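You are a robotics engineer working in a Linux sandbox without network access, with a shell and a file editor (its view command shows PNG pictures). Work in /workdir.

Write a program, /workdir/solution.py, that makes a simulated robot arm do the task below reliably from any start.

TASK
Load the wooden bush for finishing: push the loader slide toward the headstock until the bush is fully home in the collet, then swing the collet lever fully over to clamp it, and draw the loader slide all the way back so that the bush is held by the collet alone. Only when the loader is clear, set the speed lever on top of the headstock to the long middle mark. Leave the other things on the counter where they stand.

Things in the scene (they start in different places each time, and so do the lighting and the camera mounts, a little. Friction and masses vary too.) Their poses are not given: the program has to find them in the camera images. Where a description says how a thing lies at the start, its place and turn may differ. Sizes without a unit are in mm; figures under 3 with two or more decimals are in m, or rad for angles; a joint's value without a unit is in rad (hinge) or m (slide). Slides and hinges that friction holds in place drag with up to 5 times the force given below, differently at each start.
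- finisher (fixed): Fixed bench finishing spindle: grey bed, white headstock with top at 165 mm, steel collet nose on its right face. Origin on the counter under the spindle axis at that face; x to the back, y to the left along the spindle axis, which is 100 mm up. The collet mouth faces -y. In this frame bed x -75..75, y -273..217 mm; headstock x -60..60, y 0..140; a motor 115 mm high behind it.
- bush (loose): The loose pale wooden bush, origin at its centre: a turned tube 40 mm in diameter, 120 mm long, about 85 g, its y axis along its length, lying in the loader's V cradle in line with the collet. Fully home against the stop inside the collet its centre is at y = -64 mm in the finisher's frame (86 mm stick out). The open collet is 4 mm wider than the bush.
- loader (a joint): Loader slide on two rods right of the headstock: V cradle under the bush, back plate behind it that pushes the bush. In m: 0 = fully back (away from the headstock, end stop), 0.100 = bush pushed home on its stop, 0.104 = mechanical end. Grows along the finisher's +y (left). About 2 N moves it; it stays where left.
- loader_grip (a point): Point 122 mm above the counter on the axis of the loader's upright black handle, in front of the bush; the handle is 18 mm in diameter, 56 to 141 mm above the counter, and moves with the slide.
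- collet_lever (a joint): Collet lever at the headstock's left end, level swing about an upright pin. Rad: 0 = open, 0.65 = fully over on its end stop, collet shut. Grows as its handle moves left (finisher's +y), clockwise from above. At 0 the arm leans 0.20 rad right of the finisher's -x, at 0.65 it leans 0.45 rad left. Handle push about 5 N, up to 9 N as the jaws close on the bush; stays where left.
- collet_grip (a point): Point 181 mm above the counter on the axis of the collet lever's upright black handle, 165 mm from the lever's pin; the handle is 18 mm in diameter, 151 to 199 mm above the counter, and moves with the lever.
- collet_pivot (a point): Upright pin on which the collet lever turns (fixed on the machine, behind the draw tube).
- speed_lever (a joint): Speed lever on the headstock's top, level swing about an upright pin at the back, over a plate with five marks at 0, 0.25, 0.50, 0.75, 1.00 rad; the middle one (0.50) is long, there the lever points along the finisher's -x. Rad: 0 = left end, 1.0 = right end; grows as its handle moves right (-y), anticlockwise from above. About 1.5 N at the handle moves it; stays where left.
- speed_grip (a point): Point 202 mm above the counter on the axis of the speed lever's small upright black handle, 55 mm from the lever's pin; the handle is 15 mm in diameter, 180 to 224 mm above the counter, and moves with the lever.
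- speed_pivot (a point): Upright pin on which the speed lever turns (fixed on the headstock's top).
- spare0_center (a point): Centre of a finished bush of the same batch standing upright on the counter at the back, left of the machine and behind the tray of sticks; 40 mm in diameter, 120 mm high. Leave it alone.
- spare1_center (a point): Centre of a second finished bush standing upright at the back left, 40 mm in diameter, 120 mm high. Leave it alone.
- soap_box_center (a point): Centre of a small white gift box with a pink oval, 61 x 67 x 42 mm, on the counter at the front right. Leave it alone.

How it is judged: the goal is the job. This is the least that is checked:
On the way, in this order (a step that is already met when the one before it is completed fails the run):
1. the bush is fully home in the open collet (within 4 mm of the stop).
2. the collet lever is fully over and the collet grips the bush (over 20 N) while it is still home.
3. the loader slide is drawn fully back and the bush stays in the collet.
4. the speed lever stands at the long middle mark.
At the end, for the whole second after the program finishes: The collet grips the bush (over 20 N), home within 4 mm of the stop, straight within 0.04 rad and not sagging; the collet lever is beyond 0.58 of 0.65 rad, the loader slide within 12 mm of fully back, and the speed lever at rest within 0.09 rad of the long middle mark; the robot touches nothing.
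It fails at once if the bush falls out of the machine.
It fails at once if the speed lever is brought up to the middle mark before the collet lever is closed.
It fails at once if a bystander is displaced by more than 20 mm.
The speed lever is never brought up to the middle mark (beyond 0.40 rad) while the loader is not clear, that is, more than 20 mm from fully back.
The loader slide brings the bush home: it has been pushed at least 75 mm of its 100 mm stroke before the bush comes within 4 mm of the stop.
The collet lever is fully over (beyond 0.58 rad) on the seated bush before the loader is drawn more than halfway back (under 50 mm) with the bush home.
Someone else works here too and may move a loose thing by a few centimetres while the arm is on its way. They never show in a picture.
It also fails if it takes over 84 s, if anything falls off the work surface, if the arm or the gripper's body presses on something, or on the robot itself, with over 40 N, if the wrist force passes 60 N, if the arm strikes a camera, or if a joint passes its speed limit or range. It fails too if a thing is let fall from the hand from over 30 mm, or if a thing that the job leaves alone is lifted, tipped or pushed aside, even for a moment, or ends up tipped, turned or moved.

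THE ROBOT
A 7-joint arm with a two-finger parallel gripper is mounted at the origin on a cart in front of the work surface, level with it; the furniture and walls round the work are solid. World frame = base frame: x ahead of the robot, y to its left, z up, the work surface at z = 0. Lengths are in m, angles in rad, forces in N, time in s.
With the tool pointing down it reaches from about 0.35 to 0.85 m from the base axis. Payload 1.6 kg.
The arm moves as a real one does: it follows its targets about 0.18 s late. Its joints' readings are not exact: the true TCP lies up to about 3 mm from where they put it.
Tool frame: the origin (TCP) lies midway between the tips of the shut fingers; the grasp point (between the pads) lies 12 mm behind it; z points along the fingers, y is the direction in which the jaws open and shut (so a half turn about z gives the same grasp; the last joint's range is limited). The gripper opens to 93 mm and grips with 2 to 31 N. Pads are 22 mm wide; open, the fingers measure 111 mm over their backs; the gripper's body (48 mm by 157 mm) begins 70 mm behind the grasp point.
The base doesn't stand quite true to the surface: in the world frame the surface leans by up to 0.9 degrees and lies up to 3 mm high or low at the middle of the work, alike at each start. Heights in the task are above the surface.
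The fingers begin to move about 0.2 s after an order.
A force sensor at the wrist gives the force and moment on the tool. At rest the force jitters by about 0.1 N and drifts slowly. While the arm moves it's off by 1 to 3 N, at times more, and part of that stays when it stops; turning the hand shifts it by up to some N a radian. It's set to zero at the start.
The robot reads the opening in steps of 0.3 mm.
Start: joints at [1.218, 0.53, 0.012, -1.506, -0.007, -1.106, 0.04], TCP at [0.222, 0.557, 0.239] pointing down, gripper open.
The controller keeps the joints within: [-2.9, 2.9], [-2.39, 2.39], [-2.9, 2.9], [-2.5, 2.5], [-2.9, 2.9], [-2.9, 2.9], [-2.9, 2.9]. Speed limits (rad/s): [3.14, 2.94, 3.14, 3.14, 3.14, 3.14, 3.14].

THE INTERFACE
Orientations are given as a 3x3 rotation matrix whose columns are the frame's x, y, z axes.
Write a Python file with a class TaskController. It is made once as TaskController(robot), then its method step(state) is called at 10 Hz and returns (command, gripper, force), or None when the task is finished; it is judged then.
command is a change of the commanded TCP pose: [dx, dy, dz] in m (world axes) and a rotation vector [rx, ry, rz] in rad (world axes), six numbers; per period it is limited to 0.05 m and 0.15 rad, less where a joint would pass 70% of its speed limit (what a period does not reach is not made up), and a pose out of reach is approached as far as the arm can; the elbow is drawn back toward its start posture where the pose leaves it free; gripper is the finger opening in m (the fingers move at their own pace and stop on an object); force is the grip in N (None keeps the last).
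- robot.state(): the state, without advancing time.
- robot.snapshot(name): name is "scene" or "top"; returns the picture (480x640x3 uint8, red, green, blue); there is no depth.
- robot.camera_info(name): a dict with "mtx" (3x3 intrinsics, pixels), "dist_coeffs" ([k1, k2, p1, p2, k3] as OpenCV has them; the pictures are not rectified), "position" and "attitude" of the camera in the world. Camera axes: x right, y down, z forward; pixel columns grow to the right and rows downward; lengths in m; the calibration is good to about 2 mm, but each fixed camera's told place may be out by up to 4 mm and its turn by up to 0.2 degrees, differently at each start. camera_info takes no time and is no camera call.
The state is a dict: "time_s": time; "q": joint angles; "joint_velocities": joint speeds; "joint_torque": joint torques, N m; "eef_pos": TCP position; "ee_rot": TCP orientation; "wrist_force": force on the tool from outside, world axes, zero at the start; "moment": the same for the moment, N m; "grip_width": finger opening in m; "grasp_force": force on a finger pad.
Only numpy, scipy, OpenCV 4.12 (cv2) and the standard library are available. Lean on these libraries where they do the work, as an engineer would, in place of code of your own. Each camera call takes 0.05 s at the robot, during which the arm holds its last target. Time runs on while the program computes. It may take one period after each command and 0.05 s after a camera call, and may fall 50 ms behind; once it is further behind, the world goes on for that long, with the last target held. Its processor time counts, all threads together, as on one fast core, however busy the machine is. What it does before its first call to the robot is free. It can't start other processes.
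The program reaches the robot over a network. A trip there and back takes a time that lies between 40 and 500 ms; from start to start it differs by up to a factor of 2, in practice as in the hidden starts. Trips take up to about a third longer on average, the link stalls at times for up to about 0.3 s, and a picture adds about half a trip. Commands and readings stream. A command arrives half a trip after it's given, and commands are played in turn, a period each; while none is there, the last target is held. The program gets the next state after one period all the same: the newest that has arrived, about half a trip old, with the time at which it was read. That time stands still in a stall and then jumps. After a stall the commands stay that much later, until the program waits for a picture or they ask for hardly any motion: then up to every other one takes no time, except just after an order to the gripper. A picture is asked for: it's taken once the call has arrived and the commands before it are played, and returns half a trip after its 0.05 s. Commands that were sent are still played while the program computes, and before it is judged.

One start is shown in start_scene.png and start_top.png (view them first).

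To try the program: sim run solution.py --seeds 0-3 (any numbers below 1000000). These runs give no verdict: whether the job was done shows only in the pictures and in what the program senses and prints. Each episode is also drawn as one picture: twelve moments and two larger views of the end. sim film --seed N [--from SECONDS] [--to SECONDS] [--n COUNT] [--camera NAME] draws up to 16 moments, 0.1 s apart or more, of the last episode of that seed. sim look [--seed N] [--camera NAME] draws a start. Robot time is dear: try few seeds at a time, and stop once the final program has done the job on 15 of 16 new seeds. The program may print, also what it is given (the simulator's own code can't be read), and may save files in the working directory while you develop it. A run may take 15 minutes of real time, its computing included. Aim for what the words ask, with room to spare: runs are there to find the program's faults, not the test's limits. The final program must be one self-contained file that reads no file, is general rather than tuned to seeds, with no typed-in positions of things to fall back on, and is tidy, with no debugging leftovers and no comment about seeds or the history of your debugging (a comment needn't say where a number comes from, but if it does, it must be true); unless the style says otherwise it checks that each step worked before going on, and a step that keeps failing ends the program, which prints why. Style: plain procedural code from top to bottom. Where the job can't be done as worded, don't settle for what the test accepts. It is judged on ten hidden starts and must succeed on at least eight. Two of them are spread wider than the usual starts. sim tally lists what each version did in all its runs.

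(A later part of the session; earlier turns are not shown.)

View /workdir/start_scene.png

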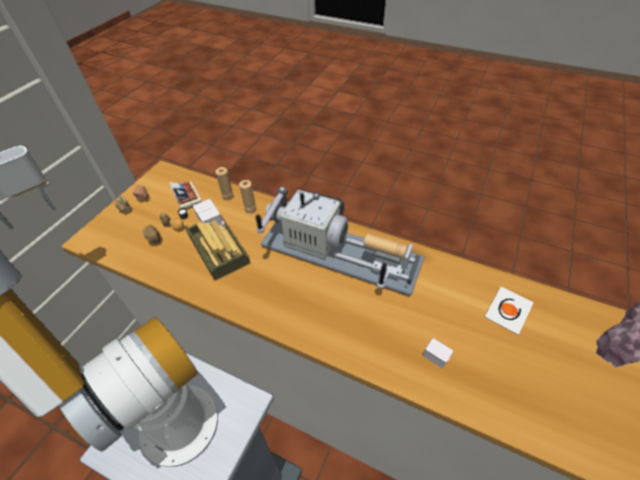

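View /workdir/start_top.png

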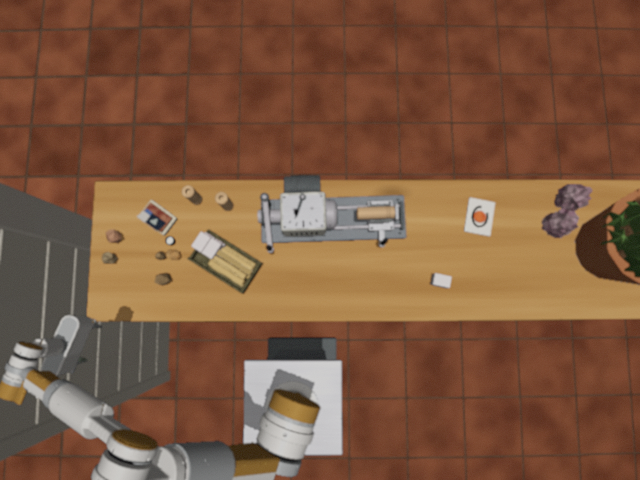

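```bash
cd /workdir; cat per.py > p1.py; cat >> p1.py <<'E'

import pickle,time
def handle(name,q):
    if name=='loader': return np.array([-.0955,-.185+q,.122]),0.
    if name=='collet':
        a=q-.2; return np.array([.051-.165*np.cos(a),.19+.165*np.sin(a),.181]),-a
    a=q-.5; return np.array([.042-.055*np.cos(a),.07-.055*np.sin(a),.202]),a
SP=dict(loader=(-.005,.11,.062,.137),collet=(-.05,.7,.156,.195),speed=(-.1,1.1,.185,.22))
def read(name,ims,c):
    lo,hi,z0,z1=SP[name];qs=np.linspace(lo,hi,240)
    g=np.array([[[*handle(name,q)[0][:2],z] for z in np.linspace(z0,z1,10)] for q in qs])
    return [round(qs[sample(cv2.GaussianBlur(np.minimum(ims[n].max(2),90).astype(np.float32),(0,0),.8),project(c[n],g)).mean(1).argmin()],4) for n in ims]
def down(yaw): return Rotation.from_euler('z',yaw)*Rotation.from_euler('x',np.pi)
class TaskController:
    def __init__(s,robot):
        s.r=robot;s.st=robot.state();s.log=[];s.pics=[];s.g=s.job();s.w=.05;s.f=31;s.tag=''
        s.p=s.st['eef_pos'].copy();R=s.st['ee_rot'];s.yaw=np.arctan2(R[1,0],R[0,0])
    def step(s,st):
        s.st=st;s.log.append(dict(st,p=s.p.copy(),tag=s.tag))
        c=next(s.g,None)
        if c is None: pickle.dump((s.log,s.pics,s.pose,s.c),open('data/r_%d.pkl'%time.time_ns(),'wb'))
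        return c
    def to(s,p,yaw):
        d=np.r_[p-s.p,0,0,yaw-s.yaw];s.p=np.array(p);s.yaw=yaw;return d,s.w,s.f
    def wait(s,n):
        for _ in range(n): yield s.to(s.p,s.yaw)
    def move(s,p,yaw,v=.25):
        p0,y0=s.p,s.yaw;n=int(max(np.linalg.norm(p-p0)/v,abs(yaw-y0)/.7,.5)*10)+1
        for t in np.arange(1,n+1)/n:
            t=t*t*(3-2*t);yield s.to(p0+t*(p-p0),y0+t*(yaw-y0))
    def tcp(s,name,q):
        p,a=handle(name,q);return s.R@(p-[0,0,.012])+s.pose[:3],a+s.pose[5]
    def snap(s):
        ims={n:s.r.snapshot(n) for n in('top','scene')};s.pics.append(ims);return ims
    def job(s):
        ims=s.snap();s.pose,s.c,_,_=fit(ims,{n:s.r.camera_info(n) for n in ims})
        s.R=Rotation.from_euler('xyz',s.pose[3:6]).as_matrix()
        q={n:np.mean(read(n,ims,s.c)) for n in SP};print(s.pose[:6],q)
        yield from s.move(np.array([.42,.3,.3]),.5)
        for name,q0,q1,L in(('loader',q['loader'],.1,1),('collet',q['collet'],.65,.165),('loader',.1,0,1),('speed',q['speed'],.5,.055)):
            s.tag='go';p,yaw=s.tcp(name,q0);s.w=.05
            yield from s.move(np.r_[p[:2],.27],yaw)
            yield from s.wait(6)
            ims=s.snap();print({n:read(n,ims,s.c) for n in SP},s.st['eef_pos']-s.p)
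            yield from s.move(p,yaw,.1);yield from s.wait(8)
            s.tag=name;f0=s.st['wrist_force']
            for w in np.arange(.036,.008,-.002):
                s.w=w;yield from s.wait(1)
            s.w=0;yield from s.wait(8)
            sg=np.sign(q1-q0);x=q0;over=0 if name=='speed' else .012
            while (q1-x)*sg*L>-over:
                x+=sg*(.003 if (q1-x)*sg*L>.012 else .0005)/L
                yield s.to(*s.tcp(name,x))
                if np.linalg.norm(s.st['wrist_force']-f0)>(38 if name=='collet' else 22):break
            yield from s.wait(8)
            s.w=.05;yield from s.wait(8);s.tag='up'
            yield from s.move(np.r_[s.p[:2],.27],s.yaw,.15)
        yield from s.move(np.array([.42,.3,.3]),.5);yield from s.wait(4)
        ims=s.snap();print({n:read(n,ims,s.c) for n in SP})
E
sim run p1.py --seeds 0; cat > lg.py <<'E'
import pickle,glob,sys,numpy as np
np.set_printoptions(precision=1,suppress=True,linewidth=200)
log,pics,pose,c=pickle.load(open(sorted(glob.glob('data/r_*'))[-1],'rb'))
from scipy.spatial.transform import Rotation
R=Rotation.from_euler('xyz',pose[3:6]).as_matrix()
for l in log:
    if l['tag'] in('loader','collet','speed'):print(l['tag'][0],'%.1f'%l['time_s'],R.T@(l['p']-pose[:3])*1e3,R.T@(l['eef_pos']-pose[:3])*1e3,l['ee_rot'].T@l['wrist_force'],'%.1f %.0f'%(l['grip_width']*1e3,l['grasp_force']))
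E
python3 lg.py
```

```text
seed 0: ran (66.53 s, 0.21 s of it while the program computed)
  peaks (forces smoothed over 0.04 s; joint_speed as a share of its limit): {'wrist_N': 38.58, 'joint_speed': 0.42}
  printed:
    [ 0.53155788 -0.14552777  0.00056886  0.00094823 -0.01187048 -0.1602033 ] {'loader': np.float64(-0.0014), 'collet': np.float64(0.06455), 'speed': np.float64(0.2615)}
    {'loader': [np.float64(-0.005), np.float64(-0.0007)], 'collet': [np.float64(0.063), np.float64(0.0661)], 'speed': [np.float64(0.2816), np.float64(0.2414)]} [0.00051497 0.00046403 0.00067381]
    {'loader': [np.float64(0.0975), np.float64(0.0989)], 'collet': [np.float64(0.4552), np.float64(0.0661)], 'speed': [np.float64(0.2816), np.float64(0.2414)]} [ 6.72291918e-05 -6.30664564e-04  1.81445753e-04]
    {'loader': [np.float64(0.0932), np.float64(0.0989)], 'collet': [np.float64(0.6404), np.float64(0.6153)], 'speed': [np.float64(0.2816), np.float64(0.2665)]} [ 2.87757227e-05  1.22960078e-03 -1.32573131e-04]
    {'loader': [np.float64(-0.0021), np.float64(-0.0007)], 'collet': [np.float64(0.6404), np.float64(0.6153)], 'speed': [np.float64(0.2615), np.float64(0.2665)]} [-0.00011147 -0.00062203  0.00041415]
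    {'loader': [np.float64(-0.0021), np.float64(-0.0007)], 'collet': [np.float64(0.6404), np.float64(0.6153)], 'speed': [np.float64(0.5628), np.float64(0.5025)]}
seed 0 drawn, picture: /workdir/pics/film_13_0.png
1 run
l 7.8 [ -95.5 -186.4  110. ] [ -95.4 -186.1  110.2] [0.6 0.2 0.2] 49.9 0
l 7.9 [ -95.5 -186.4  110. ] [ -95.4 -186.1  110.2] [ 0.6 -0.   0.1] 49.9 0
l 8.0 [ -95.5 -186.4  110. ] [ -95.4 -186.1  110.2] [0.7 0.3 0.1] 46.5 0
l 8.1 [ -95.5 -186.4  110. ] [ -95.4 -186.1  110.2] [0.7 0.2 0.1] 36.4 0
l 8.2 [ -95.5 -186.4  110. ] [ -95.4 -186.1  110.2] [0.7 0.2 0. ] 33.3 0
l 8.3 [ -95.5 -186.4  110. ] [ -95.4 -186.1  110.2] [0.7 0.4 0.1] 31.2 0
l 8.4 [ -95.5 -186.4  110. ] [ -95.4 -186.1  110.2] [0.7 0.2 0.1] 29.0 0
l 8.5 [ -95.5 -186.4  110. ] [ -95.4 -186.1  110.2] [0.6 0.2 0. ] 27.2 0
l 8.6 [ -95.5 -186.4  110. ] [ -95.4 -186.1  110.2] [0.7 0.2 0.1] 25.1 0
l 8.7 [ -95.5 -186.4  110. ] [ -95.4 -186.1  110.2] [0.7 0.2 0.1] 23.2 0
l 8.8 [ -95.5 -186.4  110. ] [ -95.4 -186.1  110.2] [0.7 0.2 0.1] 21.1 0
l 8.9 [ -95.5 -186.4  110. ] [ -95.4 -186.1  110.2] [0.6 0.2 0. ] 19.3 0
l 9.0 [ -95.5 -186.4  110. ] [ -95.4 -185.5  110.1] [-0.2 -2.8 -2.4] 17.4 4
l 9.1 [ -95.5 -186.4  110. ] [ -95.4 -185.5  110.1] [ 0.4 -1.5 -0.4] 16.6 31
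l 9.2 [ -95.5 -186.4  110. ] [ -95.4 -185.5  110.1] [ 0.2 -2.  -1.2] 16.6 31
l 9.3 [ -95.5 -186.4  110. ] [ -95.4 -185.5  110.1] [ 0.2 -2.7 -1.5] 16.6 31
l 9.4 [ -95.5 -186.4  110. ] [ -95.4 -185.5  110.1] [ 0.2 -3.2 -1.7] 16.6 31
l 9.5 [ -95.5 -186.4  110. ] [ -95.4 -185.5  110.1] [ 0.2 -3.7 -1.9] 16.6 31
l 9.6 [ -95.5 -186.4  110. ] [ -95.4 -185.5  110.1] [ 0.2 -4.2 -2.1] 16.6 31
l 9.7 [ -95.5 -186.4  110. ] [ -95.4 -185.5  110.1] [ 0.1 -4.6 -2.2] 16.6 31
l 9.8 [ -95.5 -186.4  110. ] [ -95.4 -185.5  110.1] [ 0.2 -4.6 -2.2] 16.6 31
l 9.9 [ -95.5 -186.4  110. ] [ -95.4 -185.5  110.1] [ 0.3 -4.6 -2.2] 16.6 31
l 10.0 [ -95.5 -183.4  110. ] [ -95.4 -185.5  110.1] [ 0.1 -4.6 -2.1] 16.6 31
l 10.1 [ -95.5 -180.4  110. ] [ -95.4 -185.5  110.1] [ 0.5 -3.7 -1.6] 16.6 31
l 10.2 [ -95.5 -177.4  110. ] [ -95.4 -185.5  110.2] [0.6 2.  2.9] 16.6 31
l 10.3 [ -95.5 -174.4  110. ] [ -95.4 -185.1  110.2] [2.  9.4 8.6] 16.6 31
l 10.4 [ -95.5 -171.4  110. ] [ -95.4 -182.7  110.2] [2.2 8.8 8.5] 16.6 31
l 10.5 [ -95.5 -168.4  110. ] [ -95.4 -180.   110.2] [2.3 9.1 9.1] 16.6 31
l 10.6 [ -95.5 -165.4  110. ] [ -95.4 -177.1  110.2] [3.1 9.3 9.4] 16.6 31
l 10.7 [ -95.5 -162.4  110. ] [ -95.4 -174.1  110.3] [2.9 9.2 8.9] 16.6 31
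l 10.8 [ -95.5 -159.4  110. ] [ -95.4 -171.1  110.3] [2.4 9.7 9.3] 16.6 31
l 10.9 [ -95.5 -156.4  110. ] [ -95.4 -168.1  110.3] [2.6 9.4 9.7] 16.6 31
l 11.0 [ -95.5 -153.4  110. ] [ -95.5 -165.1  110.3] [2.7 9.4 9. ] 16.6 31
l 11.1 [ -95.5 -150.4  110. ] [ -95.5 -162.1  110.3] [1.8 9.5 9.1] 16.6 31
l 11.2 [ -95.5 -147.4  110. ] [ -95.5 -159.1  110.3] [2.1 8.8 9.1] 16.6 31
l 11.3 [ -95.5 -144.4  110. ] [ -95.5 -156.1  110.3] [1.4 9.5 9. ] 16.6 31
l 11.4 [ -95.5 -141.4  110. ] [ -95.5 -153.1  110.3] [2.3 9.7 9.7] 16.6 31
l 11.5 [ -95.5 -138.4  110. ] [ -95.5 -150.4  110.3] [2.  9.1 9.1] 16.6 31
l 11.6 [ -95.5 -135.4  110. ] [ -95.5 -147.1  110.3] [1.7 9.3 7.9] 16.6 31
l 11.7 [ -95.5 -132.4  110. ] [ -95.5 -144.1  110.3] [2.4 9.4 7.7] 16.6 31
l 11.8 [ -95.5 -129.4  110. ] [ -95.5 -141.1  110.3] [1.4 9.3 8. ] 16.6 31
l 11.9 [ -95.5 -126.4  110. ] [ -95.5 -138.1  110.3] [2.6 9.3 7.8] 16.6 31
l 12.0 [ -95.5 -123.4  110. ] [ -95.5 -135.1  110.3] [1.8 9.6 8.2] 16.6 31
l 12.1 [ -95.5 -120.4  110. ] [ -95.5 -132.1  110.4] [2.1 9.2 7.6] 16.6 31
l 12.2 [ -95.5 -117.4  110. ] [ -95.6 -129.   110.4] [1.3 9.  7. ] 16.6 31
l 12.3 [ -95.5 -114.4  110. ] [ -95.6 -126.   110.4] [0.9 8.4 6.9] 16.6 31
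l 12.4 [ -95.5 -111.4  110. ] [ -95.6 -122.9  110.4] [0.6 8.6 6.8] 16.6 31
l 12.5 [ -95.5 -108.4  110. ] [ -95.6 -119.9  110.4] [0.8 8.3 6.3] 16.6 31
l 12.6 [ -95.5 -105.4  110. ] [ -95.6 -116.8  110.4] [0.6 8.9 5.9] 16.6 31
l 12.7 [ -95.5 -102.4  110. ] [ -95.6 -113.7  110.4] [0.6 9.1 5.4] 16.6 31
l 12.8 [-95.5 -99.4 110. ] [ -95.6 -110.6  110.4] [0.5 8.9 5.2] 16.6 31
l 12.9 [-95.5 -96.4 110. ] [ -95.6 -107.8  110.4] [0.3 9.5 5.1] 16.6 31
l 13.0 [-95.5 -95.9 110. ] [ -95.6 -104.6  110.4] [0.7 9.7 4.9] 16.6 31
l 13.1 [-95.5 -95.4 110. ] [ -95.6 -101.9  110.4] [0.2 8.8 4.6] 16.6 31
l 13.2 [-95.5 -94.9 110. ] [ -95.6 -100.5  110.4] [0.3 9.1 5.1] 16.6 31
l 13.3 [-95.5 -94.4 110. ] [-95.6 -99.7 110.4] [0.3 9.3 5. ] 16.6 31
l 13.4 [-95.5 -93.9 110. ] [-95.6 -99.3 110.4] [0.1 8.8 4.8] 16.6 31
l 13.5 [-95.5 -93.4 110. ] [-95.7 -98.8 110.4] [-0.1  8.6  5.1] 16.6 31
l 13.6 [-95.5 -92.9 110. ] [-95.6 -98.4 110.4] [0.3 9.1 5.7] 16.6 31
l 13.7 [-95.5 -92.4 110. ] [-95.7 -98.  110.4] [0.4 9.1 5.8] 16.6 31
l 13.8 [-95.5 -91.9 110. ] [-95.7 -97.5 110.4] [0.7 9.  6. ] 16.6 31
l 13.9 [-95.5 -91.4 110. ] [-95.7 -97.1 110.4] [0.6 9.  6. ] 16.6 31
l 14.0 [-95.5 -90.9 110. ] [-95.7 -96.7 110.5] [0.6 8.9 6. ] 16.6 31
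l 14.1 [-95.5 -90.4 110. ] [-95.7 -96.2 110.4] [0.9 8.8 5.8] 16.6 31
l 14.2 [-95.5 -89.9 110. ] [-95.7 -95.6 110.5] [0.8 8.6 5.9] 16.6 31
l 14.3 [-95.5 -89.4 110. ] [-95.7 -95.1 110.5] [0.8 8.7 6. ] 16.6 31
l 14.4 [-95.5 -88.9 110. ] [-95.7 -94.6 110.5] [0.8 9.  6. ] 16.6 31
l 14.5 [-95.5 -88.4 110. ] [-95.7 -94.2 110.5] [0.9 8.8 5.7] 16.6 31
l 14.6 [-95.5 -87.9 110. ] [-95.7 -93.6 110.5] [0.9 9.2 6. ] 16.6 31
l 14.7 [-95.5 -87.4 110. ] [-95.7 -93.1 110.5] [0.8 9.1 5.9] 16.6 31
l 14.8 [-95.5 -86.9 110. ] [-95.7 -92.6 110.5] [0.7 8.9 5.8] 16.6 31
l 14.9 [-95.5 -86.4 110. ] [-95.7 -92.1 110.5] [1.1 9.2 6.1] 16.6 31
l 15.0 [-95.5 -85.9 110. ] [-95.7 -91.6 110.5] [0.8 9.  5.9] 16.6 31
l 15.1 [-95.5 -85.4 110. ] [-95.7 -91.1 110.5] [0.6 8.9 5.6] 16.6 31
l 15.2 [-95.5 -84.9 110. ] [-95.7 -90.8 110.5] [0.8 9.5 5.9] 16.6 31
l 15.3 [-95.5 -84.4 110. ] [-95.7 -90.3 110.5] [0.7 9.5 6. ] 16.6 31
l 15.4 [-95.5 -83.9 110. ] [-95.7 -89.8 110.5] [1.1 9.5 5.9] 16.6 31
l 15.5 [-95.5 -83.4 110. ] [-95.7 -89.3 110.5] [0.7 9.6 6.2] 16.6 31
l 15.6 [-95.5 -82.9 110. ] [-95.7 -88.8 110.5] [1.4 9.3 5.9] 16.6 31
l 15.7 [-95.5 -82.4 110. ] [-95.7 -88.3 110.5] [1.3 9.2 5.8] 16.6 31
l 15.8 [-95.5 -81.9 110. ] [-95.7 -87.8 110.5] [1.  9.2 6.1] 16.6 31
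l 15.9 [-95.5 -81.4 110. ] [-95.7 -87.3 110.5] [1.  9.1 6.1] 16.6 31
l 16.0 [-95.5 -80.9 110. ] [-95.7 -86.8 110.5] [1.  9.3 5.8] 16.6 31
l 16.1 [-95.5 -80.4 110. ] [-95.7 -86.4 110.5] [0.9 9.  5.7] 16.6 31
l 16.2 [-95.5 -79.9 110. ] [-95.7 -85.8 110.5] [1.  9.2 5.9] 16.6 31
l 16.3 [-95.5 -79.4 110. ] [-95.7 -85.4 110.5] [ 0.5 10.7  6.2] 16.6 31
l 16.4 [-95.5 -78.9 110. ] [-95.7 -85.4 110.5] [ 0.  12.4  6.5] 16.6 31
l 16.5 [-95.5 -78.4 110. ] [-95.7 -85.3 110.5] [ 0.2 14.2  7.4] 16.6 31
l 16.6 [-95.5 -77.9 110. ] [-95.7 -85.3 110.5] [ 0.4 15.3  8.2] 16.6 31
l 16.7 [-95.5 -77.4 110. ] [-95.7 -85.3 110.5] [ 0.5 16.4  9.3] 16.6 31
l 16.8 [-95.5 -76.9 110. ] [-95.7 -85.3 110.5] [ 0.8 17.8 10.1] 16.6 31
l 16.9 [-95.5 -76.4 110. ] [-95.7 -85.3 110.5] [ 1.  19.2 11.1] 16.6 31
l 17.0 [-95.5 -76.4 110. ] [-95.7 -85.3 110.5] [ 1.  20.6 12. ] 16.6 31
l 17.1 [-95.5 -76.4 110. ] [-95.7 -85.3 110.5] [ 1.3 21.6 12.7] 16.6 31
l 17.2 [-95.5 -76.4 110. ] [-95.7 -85.3 110.5] [ 1.4 22.1 13. ] 16.6 31
l 17.3 [-95.5 -76.4 110. ] [-95.7 -85.3 110.5] [ 1.3 22.  13.2] 16.6 31
l 17.4 [-95.5 -76.4 110. ] [-95.7 -85.3 110.5] [ 1.4 22.  13.2] 16.6 31
l 17.5 [-95.5 -76.4 110. ] [-95.7 -85.3 110.5] [ 1.4 21.9 13.2] 16.6 31
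l 17.6 [-95.5 -76.4 110. ] [-95.7 -85.3 110.5] [ 1.5 21.9 13.3] 16.6 31
l 17.7 [-95.5 -76.4 110. ] [-95.7 -85.3 110.5] [ 1.3 21.6 13.4] 16.6 31
l 17.8 [-95.5 -76.4 110. ] [-95.7 -85.3 110.5] [ 1.6 21.8 13.4] 16.6 31
l 17.9 [-95.5 -76.4 110. ] [-95.7 -85.3 110.5] [ 1.5 21.6 13.5] 16.6 31
l 18.0 [-95.5 -76.4 110. ] [-95.7 -85.2 110.5] [ 1.4 18.7 11.5] 16.9 15
l 18.1 [-95.5 -76.4 110. ] [-95.8 -79.3 110.2] [0.3 0.2 0.6] 37.5 0
l 18.2 [-95.5 -76.4 110. ] [-95.  -77.  110.4] [0.1 1.  0.3] 48.6 0
l 18.3 [-95.5 -76.4 110. ] [-95.  -76.5 110.5] [0.4 0.7 0.1] 49.9 0
l 18.4 [-95.5 -76.4 110. ] [-95.  -76.4 110.5] [0.3 0.7 0. ] 49.9 0
l 18.5 [-95.5 -76.4 110. ] [-95.2 -76.2 110.4] [ 0.4  0.8 -0.1] 49.9 0
c 23.5 [-112.5  167.7  169. ] [-113.   167.8  169. ] [0.3 0.1 0. ] 49.9 0
c 23.6 [-112.5  167.7  169. ] [-112.8  167.8  169. ] [0.4 0.4 0. ] 49.9 0
c 23.7 [-112.5  167.7  169. ] [-112.6  167.9  169.1] [ 0.1  0.5 -0.2] 49.9 0
c 23.8 [-112.5  167.7  169. ] [-112.4  168.   169.2] [ 0.3  0.4 -0.1] 49.9 0
c 23.9 [-112.5  167.7  169. ] [-112.3  168.   169.2] [0.4 0.5 0.1] 43.6 0
c 24.0 [-112.5  167.7  169. ] [-112.3  168.   169.2] [0.2 0.5 0.2] 35.6 0
c 24.1 [-112.5  167.7  169. ] [-112.3  168.   169.2] [0.2 0.5 0.2] 34.8 0
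c 24.1 [-112.5  167.7  169. ] [-112.3  168.   169.2] [0.2 0.5 0.2] 34.8 0
c 24.3 [-112.5  167.7  169. ] [-112.4  168.   169.2] [ 0.4  0.5 -0. ] 29.0 0
c 24.4 [-112.5  167.7  169. ] [-112.4  168.   169.2] [0.5 0.5 0.1] 26.7 0
c 24.5 [-112.5  167.7  169. ] [-112.4  168.   169.2] [0.3 0.6 0.1] 25.6 0
c 24.6 [-112.5  167.7  169. ] [-112.4  168.   169.2] [0.3 0.4 0.2] 22.7 0
c 24.7 [-112.5  167.7  169. ] [-112.4  168.   169.2] [0.2 0.5 0. ] 20.9 0
c 24.8 [-112.5  167.7  169. ] [-112.5  168.7  169.2] [ 0.1 -2.4  0. ] 18.7 1
c 24.9 [-112.5  167.7  169. ] [-112.5  169.2  169.2] [-0.3 -2.7 -0.8] 17.2 13
c 25.0 [-112.5  167.7  169. ] [-112.5  169.1  169.2] [-0.2 -4.5 -0.3] 16.6 31
c 25.1 [-112.5  167.7  169. ] [-112.5  168.9  169.2] [-0.2 -4.6 -0.3] 16.6 31
c 25.2 [-112.5  167.7  169. ] [-112.5  168.8  169.2] [-0.2 -4.6 -0.3] 16.6 31
c 25.3 [-112.5  167.7  169. ] [-112.5  168.8  169.2] [-0.3 -4.8 -0.2] 16.6 31
c 25.4 [-112.5  167.7  169. ] [-112.5  168.8  169.2] [-0.2 -4.7 -0.3] 16.6 31
c 25.5 [-112.5  167.7  169. ] [-112.5  168.8  169.2] [-0.3 -4.8 -0.4] 16.6 31
c 25.6 [-112.5  167.7  169. ] [-112.5  168.8  169.2] [-0.3 -4.7 -0.3] 16.6 31
c 25.7 [-112.9  170.7  169. ] [-112.5  168.8  169.2] [-0.3 -4.7 -0.4] 16.6 31
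c 25.8 [-113.2  173.7  169. ] [-112.5  168.8  169.2] [-0.2 -4.8 -0.3] 16.6 31
c 25.8 [-113.5  176.7  169. ] [-112.5  168.8  169.2] [-0.2 -4.8 -0.3] 16.6 31
c 26.0 [-113.7  179.7  169. ] [-112.5  168.9  169.2] [ 0.4 -1.   0.6] 16.6 31
c 26.1 [-113.8  182.7  169. ] [-112.5  169.   169.2] [1.5 3.8 2.2] 16.6 31
c 26.2 [-113.9  185.7  169. ] [-112.8  171.5  169.2] [0.5 3.7 0.9] 16.6 31
c 26.3 [-114.   188.7  169. ] [-113.2  174.9  169.2] [0.5 4.2 0.8] 16.6 31
c 26.4 [-114.   191.7  169. ] [-113.4  178.6  169.2] [1.1 5.3 0.8] 16.6 31
c 26.5 [-113.9  194.7  169. ] [-113.6  181.8  169.2] [1.2 3.8 1.1] 16.6 31
c 26.6 [-113.8  197.6  169. ] [-113.7  185.   169.2] [0.5 3.8 0.4] 16.6 31
c 26.7 [-113.7  200.6  169. ] [-113.8  188.1  169.3] [0.9 5.1 0.3] 16.6 31
c 26.8 [-113.4  203.6  169. ] [-113.8  191.2  169.3] [-0.1  4.8  0.2] 16.6 31
c 26.9 [-113.2  206.6  169. ] [-113.8  193.7  169.3] [ 1.   4.  -0.1] 16.6 31
c 26.9 [-112.8  209.6  169. ] [-113.8  193.7  169.3] [ 1.   4.  -0.1] 16.6 31
c 27.1 [-112.4  212.6  169. ] [-113.5  200.3  169.3] [ 1.5  4.3 -1.2] 16.6 31
c 27.2 [-112.   215.5  169. ] [-113.3  203.3  169.3] [ 1.4  4.1 -1. ] 16.6 31
c 27.3 [-111.5  218.5  169. ] [-113.   206.3  169.3] [ 1.4  3.9 -1.2] 16.6 31
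c 27.4 [-111.   221.5  169. ] [-112.7  209.3  169.3] [ 1.3  4.6 -2.8] 16.6 31
c 27.5 [-110.4  224.4  169. ] [-112.3  212.3  169.3] [ 1.6  4.2 -3.3] 16.6 31
c 27.6 [-109.7  227.3  169. ] [-111.9  215.2  169.3] [ 0.6  4.2 -3.9] 16.6 31
c 27.7 [-109.   230.2  169. ] [-111.4  218.2  169.3] [ 1.1  4.7 -3.6] 16.6 31
c 27.8 [-108.3  233.1  169. ] [-110.8  221.1  169.4] [ 0.6  4.  -4.5] 16.6 31
c 27.9 [-107.4  236.   169. ] [-110.3  224.1  169.4] [ 0.7  5.5 -4.7] 16.6 31
c 28.0 [-106.6  238.9  169. ] [-109.6  227.   169.4] [ 1.3  4.2 -5.9] 16.6 31
c 28.1 [-105.7  241.8  169. ] [-108.9  229.9  169.4] [ 1.   3.9 -5.5] 16.6 31
c 28.2 [-104.7  244.6  169. ] [-108.3  232.5  169.4] [ 0.6  4.8 -5.6] 16.6 31
c 28.3 [-103.7  247.4  169. ] [-107.4  235.6  169.4] [ 1.   4.4 -6.3] 16.6 31
c 28.4 [-102.6  250.2  169. ] [-106.7  237.9  169.4] [ 0.6  5.5 -6.6] 16.6 31
c 28.4 [-101.5  253.   169. ] [-106.7  237.9  169.4] [ 0.6  5.5 -6.6] 16.6 31
c 28.4 [-101.3  253.5  169. ] [-106.7  237.9  169.4] [ 0.6  5.5 -6.6] 16.6 31
c 28.7 [-101.1  253.9  169. ] [-103.8  246.7  169.5] [ 0.8  5.2 -6.6] 16.6 31
c 28.8 [-100.9  254.4  169. ] [-103.   249.   169.5] [ 1.2  6.5 -6.6] 16.6 31
c 28.9 [-100.7  254.9  169. ] [-102.   251.4  169.5] [ 1.3  5.3 -8.2] 16.6 31
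c 29.0 [-100.5  255.3  169. ] [-101.6  252.4  169.5] [ 0.1  4.9 -8.5] 16.6 31
c 29.1 [-100.3  255.8  169. ] [-101.3  253.1  169.5] [ 2.2  5.4 -6.8] 16.6 31
c 29.2 [-100.1  256.2  169. ] [-101.1  253.9  169.5] [ 2.6  6.1 -5.8] 16.6 31
c 29.3 [-99.9 256.7 169. ] [-100.8  254.5  169.5] [ 2.9  5.7 -6.1] 16.6 31
c 29.4 [-99.7 257.1 169. ] [-100.6  255.   169.5] [ 2.9  5.9 -6. ] 16.6 31
c 29.5 [-99.5 257.6 169. ] [-100.4  255.4  169.5] [ 2.4  5.5 -5.3] 16.6 31
c 29.6 [-99.3 258.1 169. ] [-100.2  255.9  169.5] [ 2.4  5.7 -5.2] 16.6 31
c 29.7 [-99.1 258.5 169. ] [-100.   256.3  169.5] [ 2.7  5.7 -5.7] 16.6 31
c 29.8 [-98.9 259.  169. ] [-99.8 256.8 169.5] [ 2.7  5.4 -5.8] 16.6 31
c 29.9 [-98.7 259.4 169. ] [-99.6 257.2 169.5] [ 2.7  5.4 -5.6] 16.6 31
c 30.0 [-98.5 259.9 169. ] [-99.4 257.7 169.5] [ 3.   6.  -6.1] 16.6 31
c 30.1 [-98.3 260.3 169. ] [-99.2 258.1 169.5] [ 2.6  6.  -6.4] 16.6 31
c 30.1 [-98.  260.8 169. ] [-99.2 258.2 169.5] [ 2.7  6.  -6.5] 16.6 31
c 30.3 [-97.8 261.2 169. ] [-98.8 259.  169.5] [ 3.   5.9 -6.3] 16.6 31
c 30.4 [-97.6 261.7 169. ] [-98.6 259.4 169.6] [ 3.5  6.2 -6.1] 16.6 31
c 30.5 [-97.4 262.1 169. ] [-98.4 259.9 169.6] [ 3.2  6.1 -6.6] 16.6 31
c 30.6 [-97.2 262.6 169. ] [-98.2 260.3 169.6] [ 2.9  6.3 -6.2] 16.6 31
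c 30.7 [-97. 263. 169.] [-98.  260.7 169.6] [ 2.6  6.  -6.5] 16.6 31
c 30.8 [-96.7 263.5 169. ] [-97.8 261.2 169.6] [ 3.   5.9 -6.8] 16.6 31
c 30.9 [-96.5 263.9 169. ] [-97.6 261.6 169.6] [ 3.   6.3 -7. ] 16.6 31
c 31.0 [-96.3 264.4 169. ] [-97.4 262.  169.6] [ 3.1  7.2 -6.8] 16.6 31
c 31.1 [-96.1 264.8 169. ] [-97.4 262.  169.6] [ 3.   7.9 -7.8] 16.6 31
< truncated lines 197-203 >
...94.4 267.9 169. ] [-97.2 262.  169.4] [  3.2  14.  -11.8] 16.6 31
c 31.8 [-94.2 268.4 169. ] [-97.2 262.  169.4] [  3.2  14.  -11.8] 16.6 31
c 32.0 [-94.  268.8 169. ] [-97.2 262.  169.4] [  3.3  16.1 -12.4] 16.6 31
c 32.1 [-93.7 269.2 169. ] [-97.1 262.  169.4] [  3.1  17.1 -13.4] 16.6 31
c 32.2 [-93.5 269.7 169. ] [-97.1 262.  169.4] [  3.1  18.2 -13.9] 16.6 31
c 32.3 [-93.2 270.1 169. ] [-97.1 262.  169.3] [  4.   19.2 -13.7] 16.6 31
c 32.4 [-93.  270.5 169. ] [-97.  262.  169.3] [  3.2  20.2 -14.8] 16.6 31
c 32.5 [-92.8 271.  169. ] [-97.  261.9 169.3] [  3.2  21.  -15.5] 16.6 31
c 32.6 [-92.5 271.4 169. ] [-97.  261.9 169.3] [  4.4  22.2 -15.6] 16.6 31
c 32.7 [-92.3 271.9 169. ] [-97.  261.9 169.3] [  3.4  23.  -16.7] 16.6 31
c 32.8 [-92.  272.3 169. ] [-97.  261.9 169.3] [  3.3  24.3 -17.6] 16.9 31
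c 32.9 [-91.8 272.7 169. ] [-96.9 261.9 169.2] [  3.3  25.4 -17.9] 16.9 31
c 33.0 [-91.8 272.7 169. ] [-96.9 261.9 169.2] [  3.2  26.2 -18.7] 16.9 31
c 33.1 [-91.8 272.7 169. ] [-96.9 261.9 169.2] [  3.5  26.7 -18.7] 16.9 31
c 33.2 [-91.8 272.7 169. ] [-96.8 261.9 169.2] [  3.6  27.7 -19.8] 16.9 31
c 33.3 [-91.8 272.7 169. ] [-96.8 261.9 169.2] [  3.4  28.6 -20.2] 16.9 31
c 33.4 [-91.8 272.7 169. ] [-96.8 261.9 169.2] [  3.5  28.8 -21.3] 16.9 31
c 33.5 [-91.8 272.7 169. ] [-96.8 261.9 169.1] [  2.9  29.  -22.3] 16.9 31
c 33.6 [-91.8 272.7 169. ] [-96.8 261.9 169.1] [  2.5  29.4 -24.2] 16.9 31
c 33.7 [-91.8 272.7 169. ] [-96.8 261.9 169.1] [  2.1  29.8 -25. ] 16.9 31
c 33.8 [-91.8 272.7 169. ] [-96.8 261.9 169.1] [  2.2  30.1 -23.9] 16.9 31
c 33.9 [-91.8 272.7 169. ] [-96.8 261.9 169.1] [  1.9  30.7 -23.5] 16.9 31
c 34.0 [-91.8 272.7 169. ] [-96.8 261.9 169.1] [  1.7  31.1 -23.1] 16.9 31
c 34.1 [-91.8 272.7 169. ] [-96.8 261.9 169.1] [  1.7  31.1 -23.3] 16.9 31
c 34.2 [-91.8 272.7 169. ] [-96.2 262.5 169. ] [  2.1  19.  -15. ] 19.0 9
c 34.3 [-91.8 272.7 169. ] [-92.  271.6 169. ] [ 0.8 -0.6  0.7] 41.2 0
c 34.4 [-91.8 272.7 169. ] [-92.  274.4 169. ] [0.3 0.6 0.3] 47.5 0
c 34.4 [-91.8 272.7 169. ] [-92.  274.4 169. ] [0.3 0.6 0.3] 47.5 0
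l 40.4 [-95.5 -85.  110. ] [-95.4 -84.7 110.2] [ 0.4  0.1 -0.2] 49.9 0
l 40.5 [-95.5 -85.  110. ] [-95.4 -84.7 110.2] [ 0.4  0.1 -0.2] 49.9 0
l 40.6 [-95.5 -85.  110. ] [-95.4 -84.7 110.2] [ 0.4  0.1 -0.1] 47.8 0
l 40.7 [-95.5 -85.  110. ] [-95.4 -84.7 110.2] [ 0.3  0.1 -0.2] 36.4 0
l 40.8 [-95.5 -85.  110. ] [-95.4 -84.7 110.1] [ 0.5 -0.1 -0.2] 33.3 0
l 40.9 [-95.5 -85.  110. ] [-95.4 -84.7 110.1] [ 0.4 -0.1 -0.3] 31.2 0
l 41.0 [-95.5 -85.  110. ] [-95.4 -84.7 110.1] [ 0.3  0.  -0.3] 29.0 0
l 41.1 [-95.5 -85.  110. ] [-95.4 -84.7 110.1] [ 0.3  0.  -0.3] 27.5 0
l 41.2 [-95.5 -85.  110. ] [-95.5 -84.7 110. ] [ 0.3  0.1 -0.2] 25.1 0
l 41.3 [-95.5 -85.  110. ] [-95.5 -84.7 110. ] [ 0.4 -0.1 -0.3] 23.2 0
l 41.4 [-95.5 -85.  110. ] [-95.5 -84.7 110. ] [ 0.4 -0.  -0.2] 21.1 0
l 41.5 [-95.5 -85.  110. ] [-95.5 -84.8 110. ] [0.3 0.7 0.1] 19.0 1
l 41.6 [-95.5 -85.  110. ] [-95.4 -85.4 110.1] [0.1 3.9 3. ] 17.2 8
l 41.7 [-95.5 -85.  110. ] [-95.5 -85.5 110.1] [1.2 2.1 3. ] 16.6 31
l 41.8 [-95.5 -85.  110. ] [-95.5 -85.4 110.1] [0.9 3.4 4.2] 16.6 31
l 41.9 [-95.5 -85.  110. ] [-95.5 -85.4 110.1] [1.1 4.2 5. ] 16.6 31
l 42.0 [-95.5 -85.  110. ] [-95.5 -85.4 110.1] [1.3 4.8 6.1] 16.6 31
l 42.1 [-95.5 -85.  110. ] [-95.5 -85.4 110.1] [1.4 5.2 6.5] 16.6 31
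l 42.2 [-95.5 -85.  110. ] [-95.5 -85.4 110.1] [1.3 5.1 6.3] 16.6 31
l 42.3 [-95.5 -85.  110. ] [-95.5 -85.4 110.1] [1.4 5.4 6.5] 16.6 31
l 42.4 [-95.5 -85.  110. ] [-95.5 -85.4 110.1] [1.3 5.6 6.5] 16.6 31
l 42.5 [-95.5 -85.  110. ] [-95.5 -85.4 110.1] [1.4 5.5 6.3] 16.6 31
l 42.6 [-95.5 -88.  110. ] [-95.5 -85.4 110.1] [1.4 5.6 6.5] 16.6 31
l 42.7 [-95.5 -91.  110. ] [-95.5 -85.5 110.1] [1.5 2.1 3.5] 16.6 31
l 42.8 [-95.5 -94.  110. ] [-95.5 -85.5 110. ] [ 2.6 -3.9  1.5] 16.6 31
l 42.9 [-95.5 -97.  110. ] [-95.5 -85.8 110. ] [ 2.  -8.8  1.4] 16.6 31
l 43.0 [ -95.5 -100.   110. ] [-95.5 -87.8 110. ] [ 2.  -8.8  1.5] 16.6 31
l 43.1 [ -95.5 -103.   110. ] [-95.5 -90.8 110. ] [ 1.9 -8.7  1.1] 16.6 31
l 43.2 [ -95.5 -106.   110. ] [-95.4 -94.  110. ] [ 2.  -8.6  0.8] 16.6 31
l 43.3 [ -95.5 -109.   110. ] [-95.4 -97.  110. ] [ 2.  -8.1  0.7] 16.6 31
l 43.4 [ -95.5 -112.   110. ] [ -95.4 -100.   110. ] [ 1.8 -8.5  1.6] 16.6 31
l 43.5 [ -95.5 -115.   110. ] [ -95.4 -102.7  110. ] [ 2.  -8.8  1.2] 16.6 31
l 43.6 [ -95.5 -118.   110. ] [ -95.4 -105.9  110. ] [ 2.3 -8.8  1.4] 16.6 31
l 43.7 [ -95.5 -121.   110. ] [ -95.4 -108.9  110. ] [ 1.6 -8.2  1.5] 16.6 31
l 43.8 [ -95.5 -124.   110. ] [ -95.4 -111.9  110. ] [ 2.4 -8.7  1.2] 16.6 31
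l 43.9 [ -95.5 -127.   110. ] [ -95.4 -113.6  110. ] [ 2.6 -8.1  1.2] 16.6 31
l 44.0 [ -95.5 -130.   110. ] [ -95.4 -117.6  109.9] [ 2.  -8.1  1. ] 16.6 31
l 44.1 [ -95.5 -133.   110. ] [ -95.4 -120.5  109.9] [ 2.2 -8.5  0.8] 16.6 31
l 44.2 [ -95.5 -136.   110. ] [ -95.4 -122.6  109.9] [ 2.6 -8.5  1.5] 16.6 31
l 44.3 [ -95.5 -139.   110. ] [ -95.3 -125.1  109.9] [ 2.2 -8.9  1.4] 16.6 31
l 44.4 [ -95.5 -142.   110. ] [ -95.3 -128.3  109.9] [ 1.6 -8.8  1.5] 16.6 31
l 44.5 [ -95.5 -145.   110. ] [ -95.3 -131.3  109.9] [ 2.7 -9.   1.3] 16.6 31
l 44.6 [ -95.5 -148.   110. ] [ -95.3 -134.   109.9] [ 2.5 -7.7  0.8] 16.6 31
l 44.7 [ -95.5 -151.   110. ] [ -95.3 -137.2  109.9] [ 2.5 -8.3  1.7] 16.6 31
l 44.8 [ -95.5 -154.   110. ] [ -95.3 -140.2  109.9] [ 2.  -8.8  1.5] 16.6 31
l 44.9 [ -95.5 -157.   110. ] [ -95.3 -143.2  109.9] [ 2.2 -9.3  1.4] 16.6 31
l 45.0 [ -95.5 -160.   110. ] [ -95.3 -145.9  109.9] [ 2.8 -8.1  0.9] 16.6 31
l 45.1 [ -95.5 -163.   110. ] [ -95.3 -149.1  109.9] [ 2.1 -8.1  1.2] 16.6 31
l 45.2 [ -95.5 -166.   110. ] [ -95.3 -152.1  109.9] [ 1.8 -8.   1. ] 16.6 31
l 45.3 [ -95.5 -169.   110. ] [ -95.3 -155.1  109.8] [ 2.2 -9.   1.5] 16.6 31
l 45.4 [ -95.5 -172.   110. ] [ -95.3 -157.8  109.8] [ 2.1 -8.5  1.3] 16.6 31
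l 45.5 [ -95.5 -175.   110. ] [ -95.2 -161.1  109.8] [ 2.1 -8.2  1.3] 16.6 31
l 45.6 [ -95.5 -175.5  110. ] [ -95.2 -162.3  109.8] [ 1.9 -7.6  1.2] 16.6 31
l 45.7 [ -95.5 -176.   110. ] [ -95.2 -166.8  109.8] [ 1.8 -8.7  0.6] 16.6 31
l 45.8 [ -95.5 -176.5  110. ] [ -95.2 -169.2  109.8] [ 2.1 -8.2  0.7] 16.6 31
l 45.9 [ -95.5 -177.   110. ] [ -95.2 -170.2  109.8] [ 2.  -8.7  1. ] 16.6 31
l 46.0 [ -95.5 -177.5  110. ] [ -95.2 -170.8  109.8] [ 2.4 -8.5  1.4] 16.6 31
l 46.1 [ -95.5 -178.   110. ] [ -95.2 -171.3  109.8] [ 2.1 -8.2  1. ] 16.6 31
l 46.2 [ -95.5 -178.5  110. ] [ -95.2 -171.7  109.8] [ 2.3 -8.3  1.1] 16.6 31
l 46.3 [ -95.5 -179.   110. ] [ -95.2 -172.3  109.8] [ 2.2 -8.2  1.4] 16.6 31
l 46.4 [ -95.5 -179.5  110. ] [ -95.2 -172.8  109.8] [ 2.  -8.6  1.6] 16.6 31
l 46.5 [ -95.5 -180.   110. ] [ -95.2 -173.3  109.8] [ 2.  -8.4  1.6] 16.6 31
l 46.6 [ -95.5 -180.5  110. ] [ -95.2 -173.7  109.8] [ 2.4 -8.1  1.4] 16.6 31
l 46.7 [ -95.5 -181.   110. ] [ -95.2 -174.3  109.8] [ 1.9 -8.2  1.3] 16.6 31
l 46.8 [ -95.5 -181.5  110. ] [ -95.2 -174.8  109.8] [ 2.1 -8.2  1.2] 16.6 31
l 46.9 [ -95.5 -182.   110. ] [ -95.2 -175.3  109.8] [ 2.4 -8.7  1.1] 16.6 31
l 47.0 [ -95.5 -182.5  110. ] [ -95.2 -175.8  109.8] [ 2.1 -8.3  1.3] 16.6 31
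l 47.1 [ -95.5 -183.   110. ] [ -95.2 -176.3  109.8] [ 2.2 -8.5  1.2] 16.6 31
l 47.2 [ -95.5 -183.5  110. ] [ -95.2 -176.8  109.8] [ 2.3 -8.8  1.5] 16.6 31
l 47.3 [ -95.5 -184.   110. ] [ -95.2 -177.3  109.8] [ 2.2 -8.6  1. ] 16.6 31
l 47.4 [ -95.5 -184.5  110. ] [ -95.2 -177.8  109.8] [ 2.3 -8.6  0.9] 16.6 31
l 47.5 [ -95.5 -185.   110. ] [ -95.2 -178.2  109.8] [ 2.2 -8.1  1.1] 16.6 31
l 47.6 [ -95.5 -185.5  110. ] [ -95.2 -178.7  109.8] [ 2.1 -8.2  1.3] 16.6 31
l 47.7 [ -95.5 -186.   110. ] [ -95.2 -179.2  109.8] [ 2.1 -8.4  1.1] 16.6 31
l 47.8 [ -95.5 -186.5  110. ] [ -95.2 -179.7  109.8] [ 2.4 -8.2  1.2] 16.6 31
l 47.9 [ -95.5 -187.   110. ] [ -95.2 -180.2  109.8] [ 2.6 -8.5  1.2] 16.6 31
l 48.0 [ -95.5 -187.5  110. ] [ -95.2 -180.7  109.8] [ 2.5 -8.6  1. ] 16.6 31
l 48.1 [ -95.5 -188.   110. ] [ -95.2 -181.2  109.8] [ 2.5 -8.2  1.5] 16.6 31
l 48.2 [ -95.5 -188.5  110. ] [ -95.2 -181.7  109.8] [ 2.4 -8.2  1.3] 16.6 31
l 48.3 [ -95.5 -189.   110. ] [ -95.2 -182.2  109.8] [ 2.  -8.   1.1] 16.6 31
l 48.4 [ -95.5 -189.5  110. ] [ -95.2 -182.7  109.8] [ 2.5 -8.3  1.2] 16.6 31
l 48.5 [ -95.5 -190.   110. ] [ -95.2 -183.2  109.8] [ 2.3 -8.2  0.9] 16.6 31
l 48.6 [ -95.5 -190.5  110. ] [ -95.2 -183.7  109.8] [ 2.3 -7.8  1. ] 16.6 31
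l 48.7 [ -95.5 -191.   110. ] [ -95.2 -184.2  109.8] [ 2.4 -8.1  1.1] 16.6 31
l 48.8 [ -95.5 -191.5  110. ] [ -95.2 -184.7  109.8] [ 2.3 -8.4  1.3] 16.6 31
l 48.9 [ -95.5 -192.   110. ] [ -95.2 -185.2  109.8] [ 2.4 -8.4  1.2] 16.6 31
l 49.0 [ -95.5 -192.5  110. ] [ -95.2 -185.6  109.8] [  2.8 -10.1   0.4] 16.6 31
l 49.1 [ -95.5 -193.   110. ] [ -95.2 -185.6  109.8] [  2.3 -10.9  -0.7] 16.6 31
l 49.2 [ -95.5 -193.5  110. ] [ -95.2 -185.6  109.7] [  1.9 -12.3  -1.5] 16.6 31
l 49.3 [ -95.5 -194.   110. ] [ -95.2 -185.6  109.7] [  2.  -13.6  -2.7] 16.6 31
l 49.4 [ -95.5 -194.5  110. ] [ -95.2 -185.7  109.7] [  2.  -14.7  -3.5] 16.6 31
l 49.5 [ -95.5 -195.   110. ] [ -95.2 -185.7  109.7] [  1.7 -15.7  -4.2] 16.6 31
l 49.6 [ -95.5 -195.5  110. ] [ -95.2 -185.7  109.7] [  1.8 -17.1  -5.1] 16.6 31
l 49.7 [ -95.5 -196.   110. ] [ -95.2 -185.7  109.7] [  1.6 -18.1  -6. ] 16.6 31
l 49.8 [ -95.5 -196.5  110. ] [ -95.2 -185.7  109.7] [  1.5 -19.3  -6.8] 16.6 31
l 49.9 [ -95.5 -197.   110. ] [ -95.2 -185.7  109.7] [  1.4 -20.5  -7.5] 16.6 31
l 50.0 [ -95.5 -197.   110. ] [ -95.2 -185.7  109.7] [  1.3 -21.6  -8.6] 16.6 31
l 50.1 [ -95.5 -197.   110. ] [ -95.2 -185.7  109.6] [  1.4 -22.8  -9.4] 16.6 31
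l 50.2 [ -95.5 -197.   110. ] [ -95.2 -185.7  109.6] [  1.1 -23.2  -9.9] 16.6 31
l 50.3 [ -95.5 -197.   110. ] [ -95.2 -185.7  109.6] [  1.1 -23.2  -9.7] 16.6 31
l 50.4 [ -95.5 -197.   110. ] [ -95.2 -185.7  109.6] [  1.  -23.3  -9.8] 16.6 31
l 50.5 [ -95.5 -197.   110. ] [ -95.2 -185.7  109.6] [  1.  -23.3  -9.9] 16.6 31
l 50.6 [ -95.5 -197.   110. ] [ -95.2 -185.7  109.6] [  1.  -23.4 -10. ] 16.6 31
l 50.7 [ -95.5 -197.   110. ] [ -95.2 -185.7  109.6] [  0.9 -23.3 -10.1] 16.6 31
l 50.7 [ -95.5 -197.   110. ] [ -95.2 -185.7  109.6] [  0.8 -23.3 -10.3] 16.6 31
l 50.9 [ -95.5 -197.   110. ] [ -95.2 -185.8  109.6] [  0.8 -23.4 -10.6] 16.6 31
l 51.0 [ -95.5 -197.   110. ] [ -95.2 -185.7  109.6] [  0.9 -23.3 -10.7] 16.6 31
l 51.1 [ -95.5 -197.   110. ] [ -95.2 -185.8  109.6] [  1.3 -20.6  -5.8] 17.2 15
l 51.2 [ -95.5 -197.   110. ] [ -95.  -193.6  110.4] [ 1.3  0.3 -0.1] 39.3 0
l 51.3 [ -95.5 -197.   110. ] [ -95.5 -196.4  110.7] [ 0.5  0.3 -0.2] 48.8 0
l 51.4 [ -95.5 -197.   110. ] [ -95.7 -196.7  110.5] [ 0.4 -0.1  0.2] 49.9 0
l 51.5 [ -95.5 -197.   110. ] [ -95.7 -196.7  110.3] [ 0.5 -0.2  0.2] 49.9 0
s 56.4 [-11.4  83.  190. ] [-11.4  83.2 190.2] [0.5 0.6 0.1] 49.9 0
s 56.5 [-11.4  83.  190. ] [-11.5  83.2 190.1] [0.6 0.6 0. ] 49.9 0
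s 56.6 [-11.4  83.  190. ] [-11.6  83.2 190.1] [0.6 0.4 0. ] 45.1 0
s 56.7 [-11.4  83.  190. ] [-11.6  83.2 190. ] [ 0.5  0.5 -0.2] 35.9 0
s 56.8 [-11.4  83.  190. ] [-11.7  83.2 190. ] [ 0.4  0.6 -0.1] 33.0 0
s 56.9 [-11.4  83.  190. ] [-11.7  83.2 190. ] [ 0.6  0.5 -0.2] 30.9 0
s 57.0 [-11.4  83.  190. ] [-11.6  83.2 190. ] [ 0.1  0.6 -0.3] 29.3 0
s 57.1 [-11.4  83.  190. ] [-11.4  83.2 190.1] [ 0.3  0.5 -0.1] 27.2 0
s 57.2 [-11.4  83.  190. ] [-11.4  83.2 190.1] [ 0.4  0.4 -0.2] 25.3 0
s 57.3 [-11.4  83.  190. ] [-11.3  83.3 190.2] [ 0.5  0.7 -0.2] 23.2 0
s 57.4 [-11.4  83.  190. ] [-11.3  83.3 190.2] [ 0.3  0.4 -0.2] 21.1 0
s 57.5 [-11.4  83.  190. ] [-11.3  83.4 190.2] [ 0.7 -1.4 -0.2] 19.0 1
s 57.6 [-11.4  83.  190. ] [-11.2  83.9 190.2] [-0.1 -1.4  0.4] 17.2 1
s 57.7 [-11.4  83.  190. ] [-11.3  84.1 190.2] [-0.7 -1.4 -0.1] 15.0 1
s 57.8 [-11.4  83.  190. ] [-11.4  83.9 190.2] [-0.6 -2.1 -0.4] 13.7 31
s 57.9 [-11.4  83.  190. ] [-11.4  83.9 190.2] [-0.4 -2.6 -0.3] 13.7 31
s 58.0 [-11.4  83.  190. ] [-11.4  83.9 190.2] [-0.6 -3.1 -0.5] 13.7 31
s 58.1 [-11.4  83.  190. ] [-11.4  83.8 190.2] [-1.  -3.3 -0.6] 13.7 31
s 58.2 [-11.4  83.  190. ] [-11.4  83.7 190.2] [-1.3 -3.3 -0.8] 13.7 31
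s 58.3 [-11.4  83.  190. ] [-11.5  83.7 190.2] [-1.7 -3.6 -0.9] 13.7 31
s 58.4 [-11.4  83.  190. ] [-11.5  83.6 190.2] [-1.9 -3.8 -1.1] 13.7 31
s 58.5 [-11.4  83.  190. ] [-11.5  83.6 190.2] [-2.  -3.9 -1.1] 13.7 31
s 58.6 [-12.1  80.1 190. ] [-11.5  83.5 190.2] [-2.2 -4.2 -1.2] 13.7 31
s 58.7 [-12.2  79.6 190. ] [-11.5  83.2 190.2] [-4.1 -3.9 -2. ] 13.7 31
s 58.8 [-12.2  79.1 190. ] [-11.9  81.8 190.1] [-3.8 -3.7 -4.4] 13.7 31
s 58.9 [-12.3  78.6 190. ] [-12.1  80.8 190.1] [-2.7 -4.  -2.4] 13.7 31
s 59.0 [-12.4  78.1 190. ] [-12.3  80.  190.1] [-3.3 -3.8 -2.8] 13.7 31
s 59.1 [-12.5  77.6 190. ] [-12.4  79.4 190.1] [-3.3 -3.5 -2.6] 13.7 31
s 59.2 [-12.5  77.1 190. ] [-12.5  78.9 190.1] [-3.1 -3.8 -2.6] 13.7 31
s 59.3 [-12.6  76.6 190. ] [-12.6  78.4 190.1] [-2.8 -3.9 -2.3] 13.7 31
s 59.4 [-12.7  76.1 190. ] [-12.6  77.9 190.1] [-2.8 -4.  -2.8] 13.7 31
s 59.5 [-12.7  75.6 190. ] [-12.7  77.4 190.1] [-3.1 -3.2 -2.8] 13.7 31
s 59.6 [-12.8  75.1 190. ] [-12.8  76.8 190.1] [-3.  -3.4 -2.8] 13.7 31
s 59.7 [-12.8  74.6 190. ] [-12.9  76.3 190.1] [-2.8 -4.3 -2.4] 13.7 31
s 59.8 [-12.8  74.1 190. ] [-12.9  75.8 190.1] [-3.6 -3.5 -2.2] 13.7 31
s 59.9 [-12.9  73.6 190. ] [-13.   75.3 190.1] [-2.6 -3.7 -2.5] 13.7 31
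s 60.0 [-12.9  73.1 190. ] [-13.   74.8 190.1] [-2.5 -3.9 -2.3] 13.7 31
s 60.1 [-12.9  72.6 190. ] [-13.1  74.2 190.1] [-2.4 -3.5 -1.9] 13.7 31
s 60.2 [-13.   72.1 190. ] [-13.1  73.7 190.1] [-2.9 -4.2 -2.7] 13.7 31
s 60.3 [-13.   71.6 190. ] [-13.1  73.2 190.1] [-2.7 -3.9 -2.6] 13.7 31
s 60.4 [-13.   71.1 190. ] [-13.2  72.7 190.1] [-3.3 -3.8 -2.6] 13.7 31
s 60.5 [-13.   70.6 190. ] [-13.2  72.2 190.1] [-2.8 -3.8 -2.6] 13.7 31
s 60.6 [-13.   70.1 190. ] [-13.2  71.7 190.1] [-2.7 -3.4 -2.3] 13.7 31
s 60.7 [-13.   69.6 190. ] [-13.2  71.1 190.1] [-2.9 -3.5 -2.7] 13.7 31
s 60.8 [-13.   69.6 190. ] [-13.2  70.6 190.1] [-2.6 -3.6 -2.8] 13.7 31
s 60.9 [-13.   69.6 190. ] [-13.3  70.2 190.1] [-2.3 -3.6 -2.6] 13.7 31
s 61.0 [-13.   69.6 190. ] [-13.3  70.1 190.1] [-2.7 -3.  -3.1] 13.7 31
s 61.1 [-13.   69.6 190. ] [-13.3  70.  190.1] [-3.1 -3.1 -2.7] 13.7 31
s 61.2 [-13.   69.6 190. ] [-13.2  69.7 190.1] [-2.5 -3.9 -1.8] 13.7 31
s 61.3 [-13.   69.6 190. ] [-13.2  69.7 190.1] [-2.  -4.1 -0.8] 13.7 31
s 61.4 [-13.   69.6 190. ] [-13.2  69.7 190.2] [-1.6 -3.9  0.4] 13.7 31
s 61.5 [-13.   69.6 190. ] [-13.2  69.7 190.1] [-1.2 -3.9 -0.2] 13.7 31
s 61.6 [-13.   69.6 190. ] [-13.2  69.7 190.1] [-1.2 -3.8 -0.3] 13.7 31
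s 61.7 [-13.   69.6 190. ] [-13.2  69.7 190.1] [-1.9 -3.7 -0.9] 13.7 31
s 61.8 [-13.   69.6 190. ] [-13.   69.4 190.2] [ 0.7  0.5 -0. ] 17.2 0
s 61.9 [-13.   69.6 190. ] [-12.2  68.2 190.5] [ 0.6 -0.2 -0.1] 40.7 0
s 62.0 [-13.   69.6 190. ] [-12.2  68.4 190.5] [ 0.8 -0.3  0.1] 48.8 0
s 62.1 [-13.   69.6 190. ] [-12.4  69.1 190.4] [ 0.7 -0.2 -0. ] 49.9 0
s 62.2 [-13.   69.6 190. ] [-12.6  69.4 190.3] [ 0.5  0.  -0.2] 49.9 0
s 62.3 [-13.   69.6 190. ] [-12.8  69.6 190.2] [ 0.6  0.1 -0.1] 49.9 0
```

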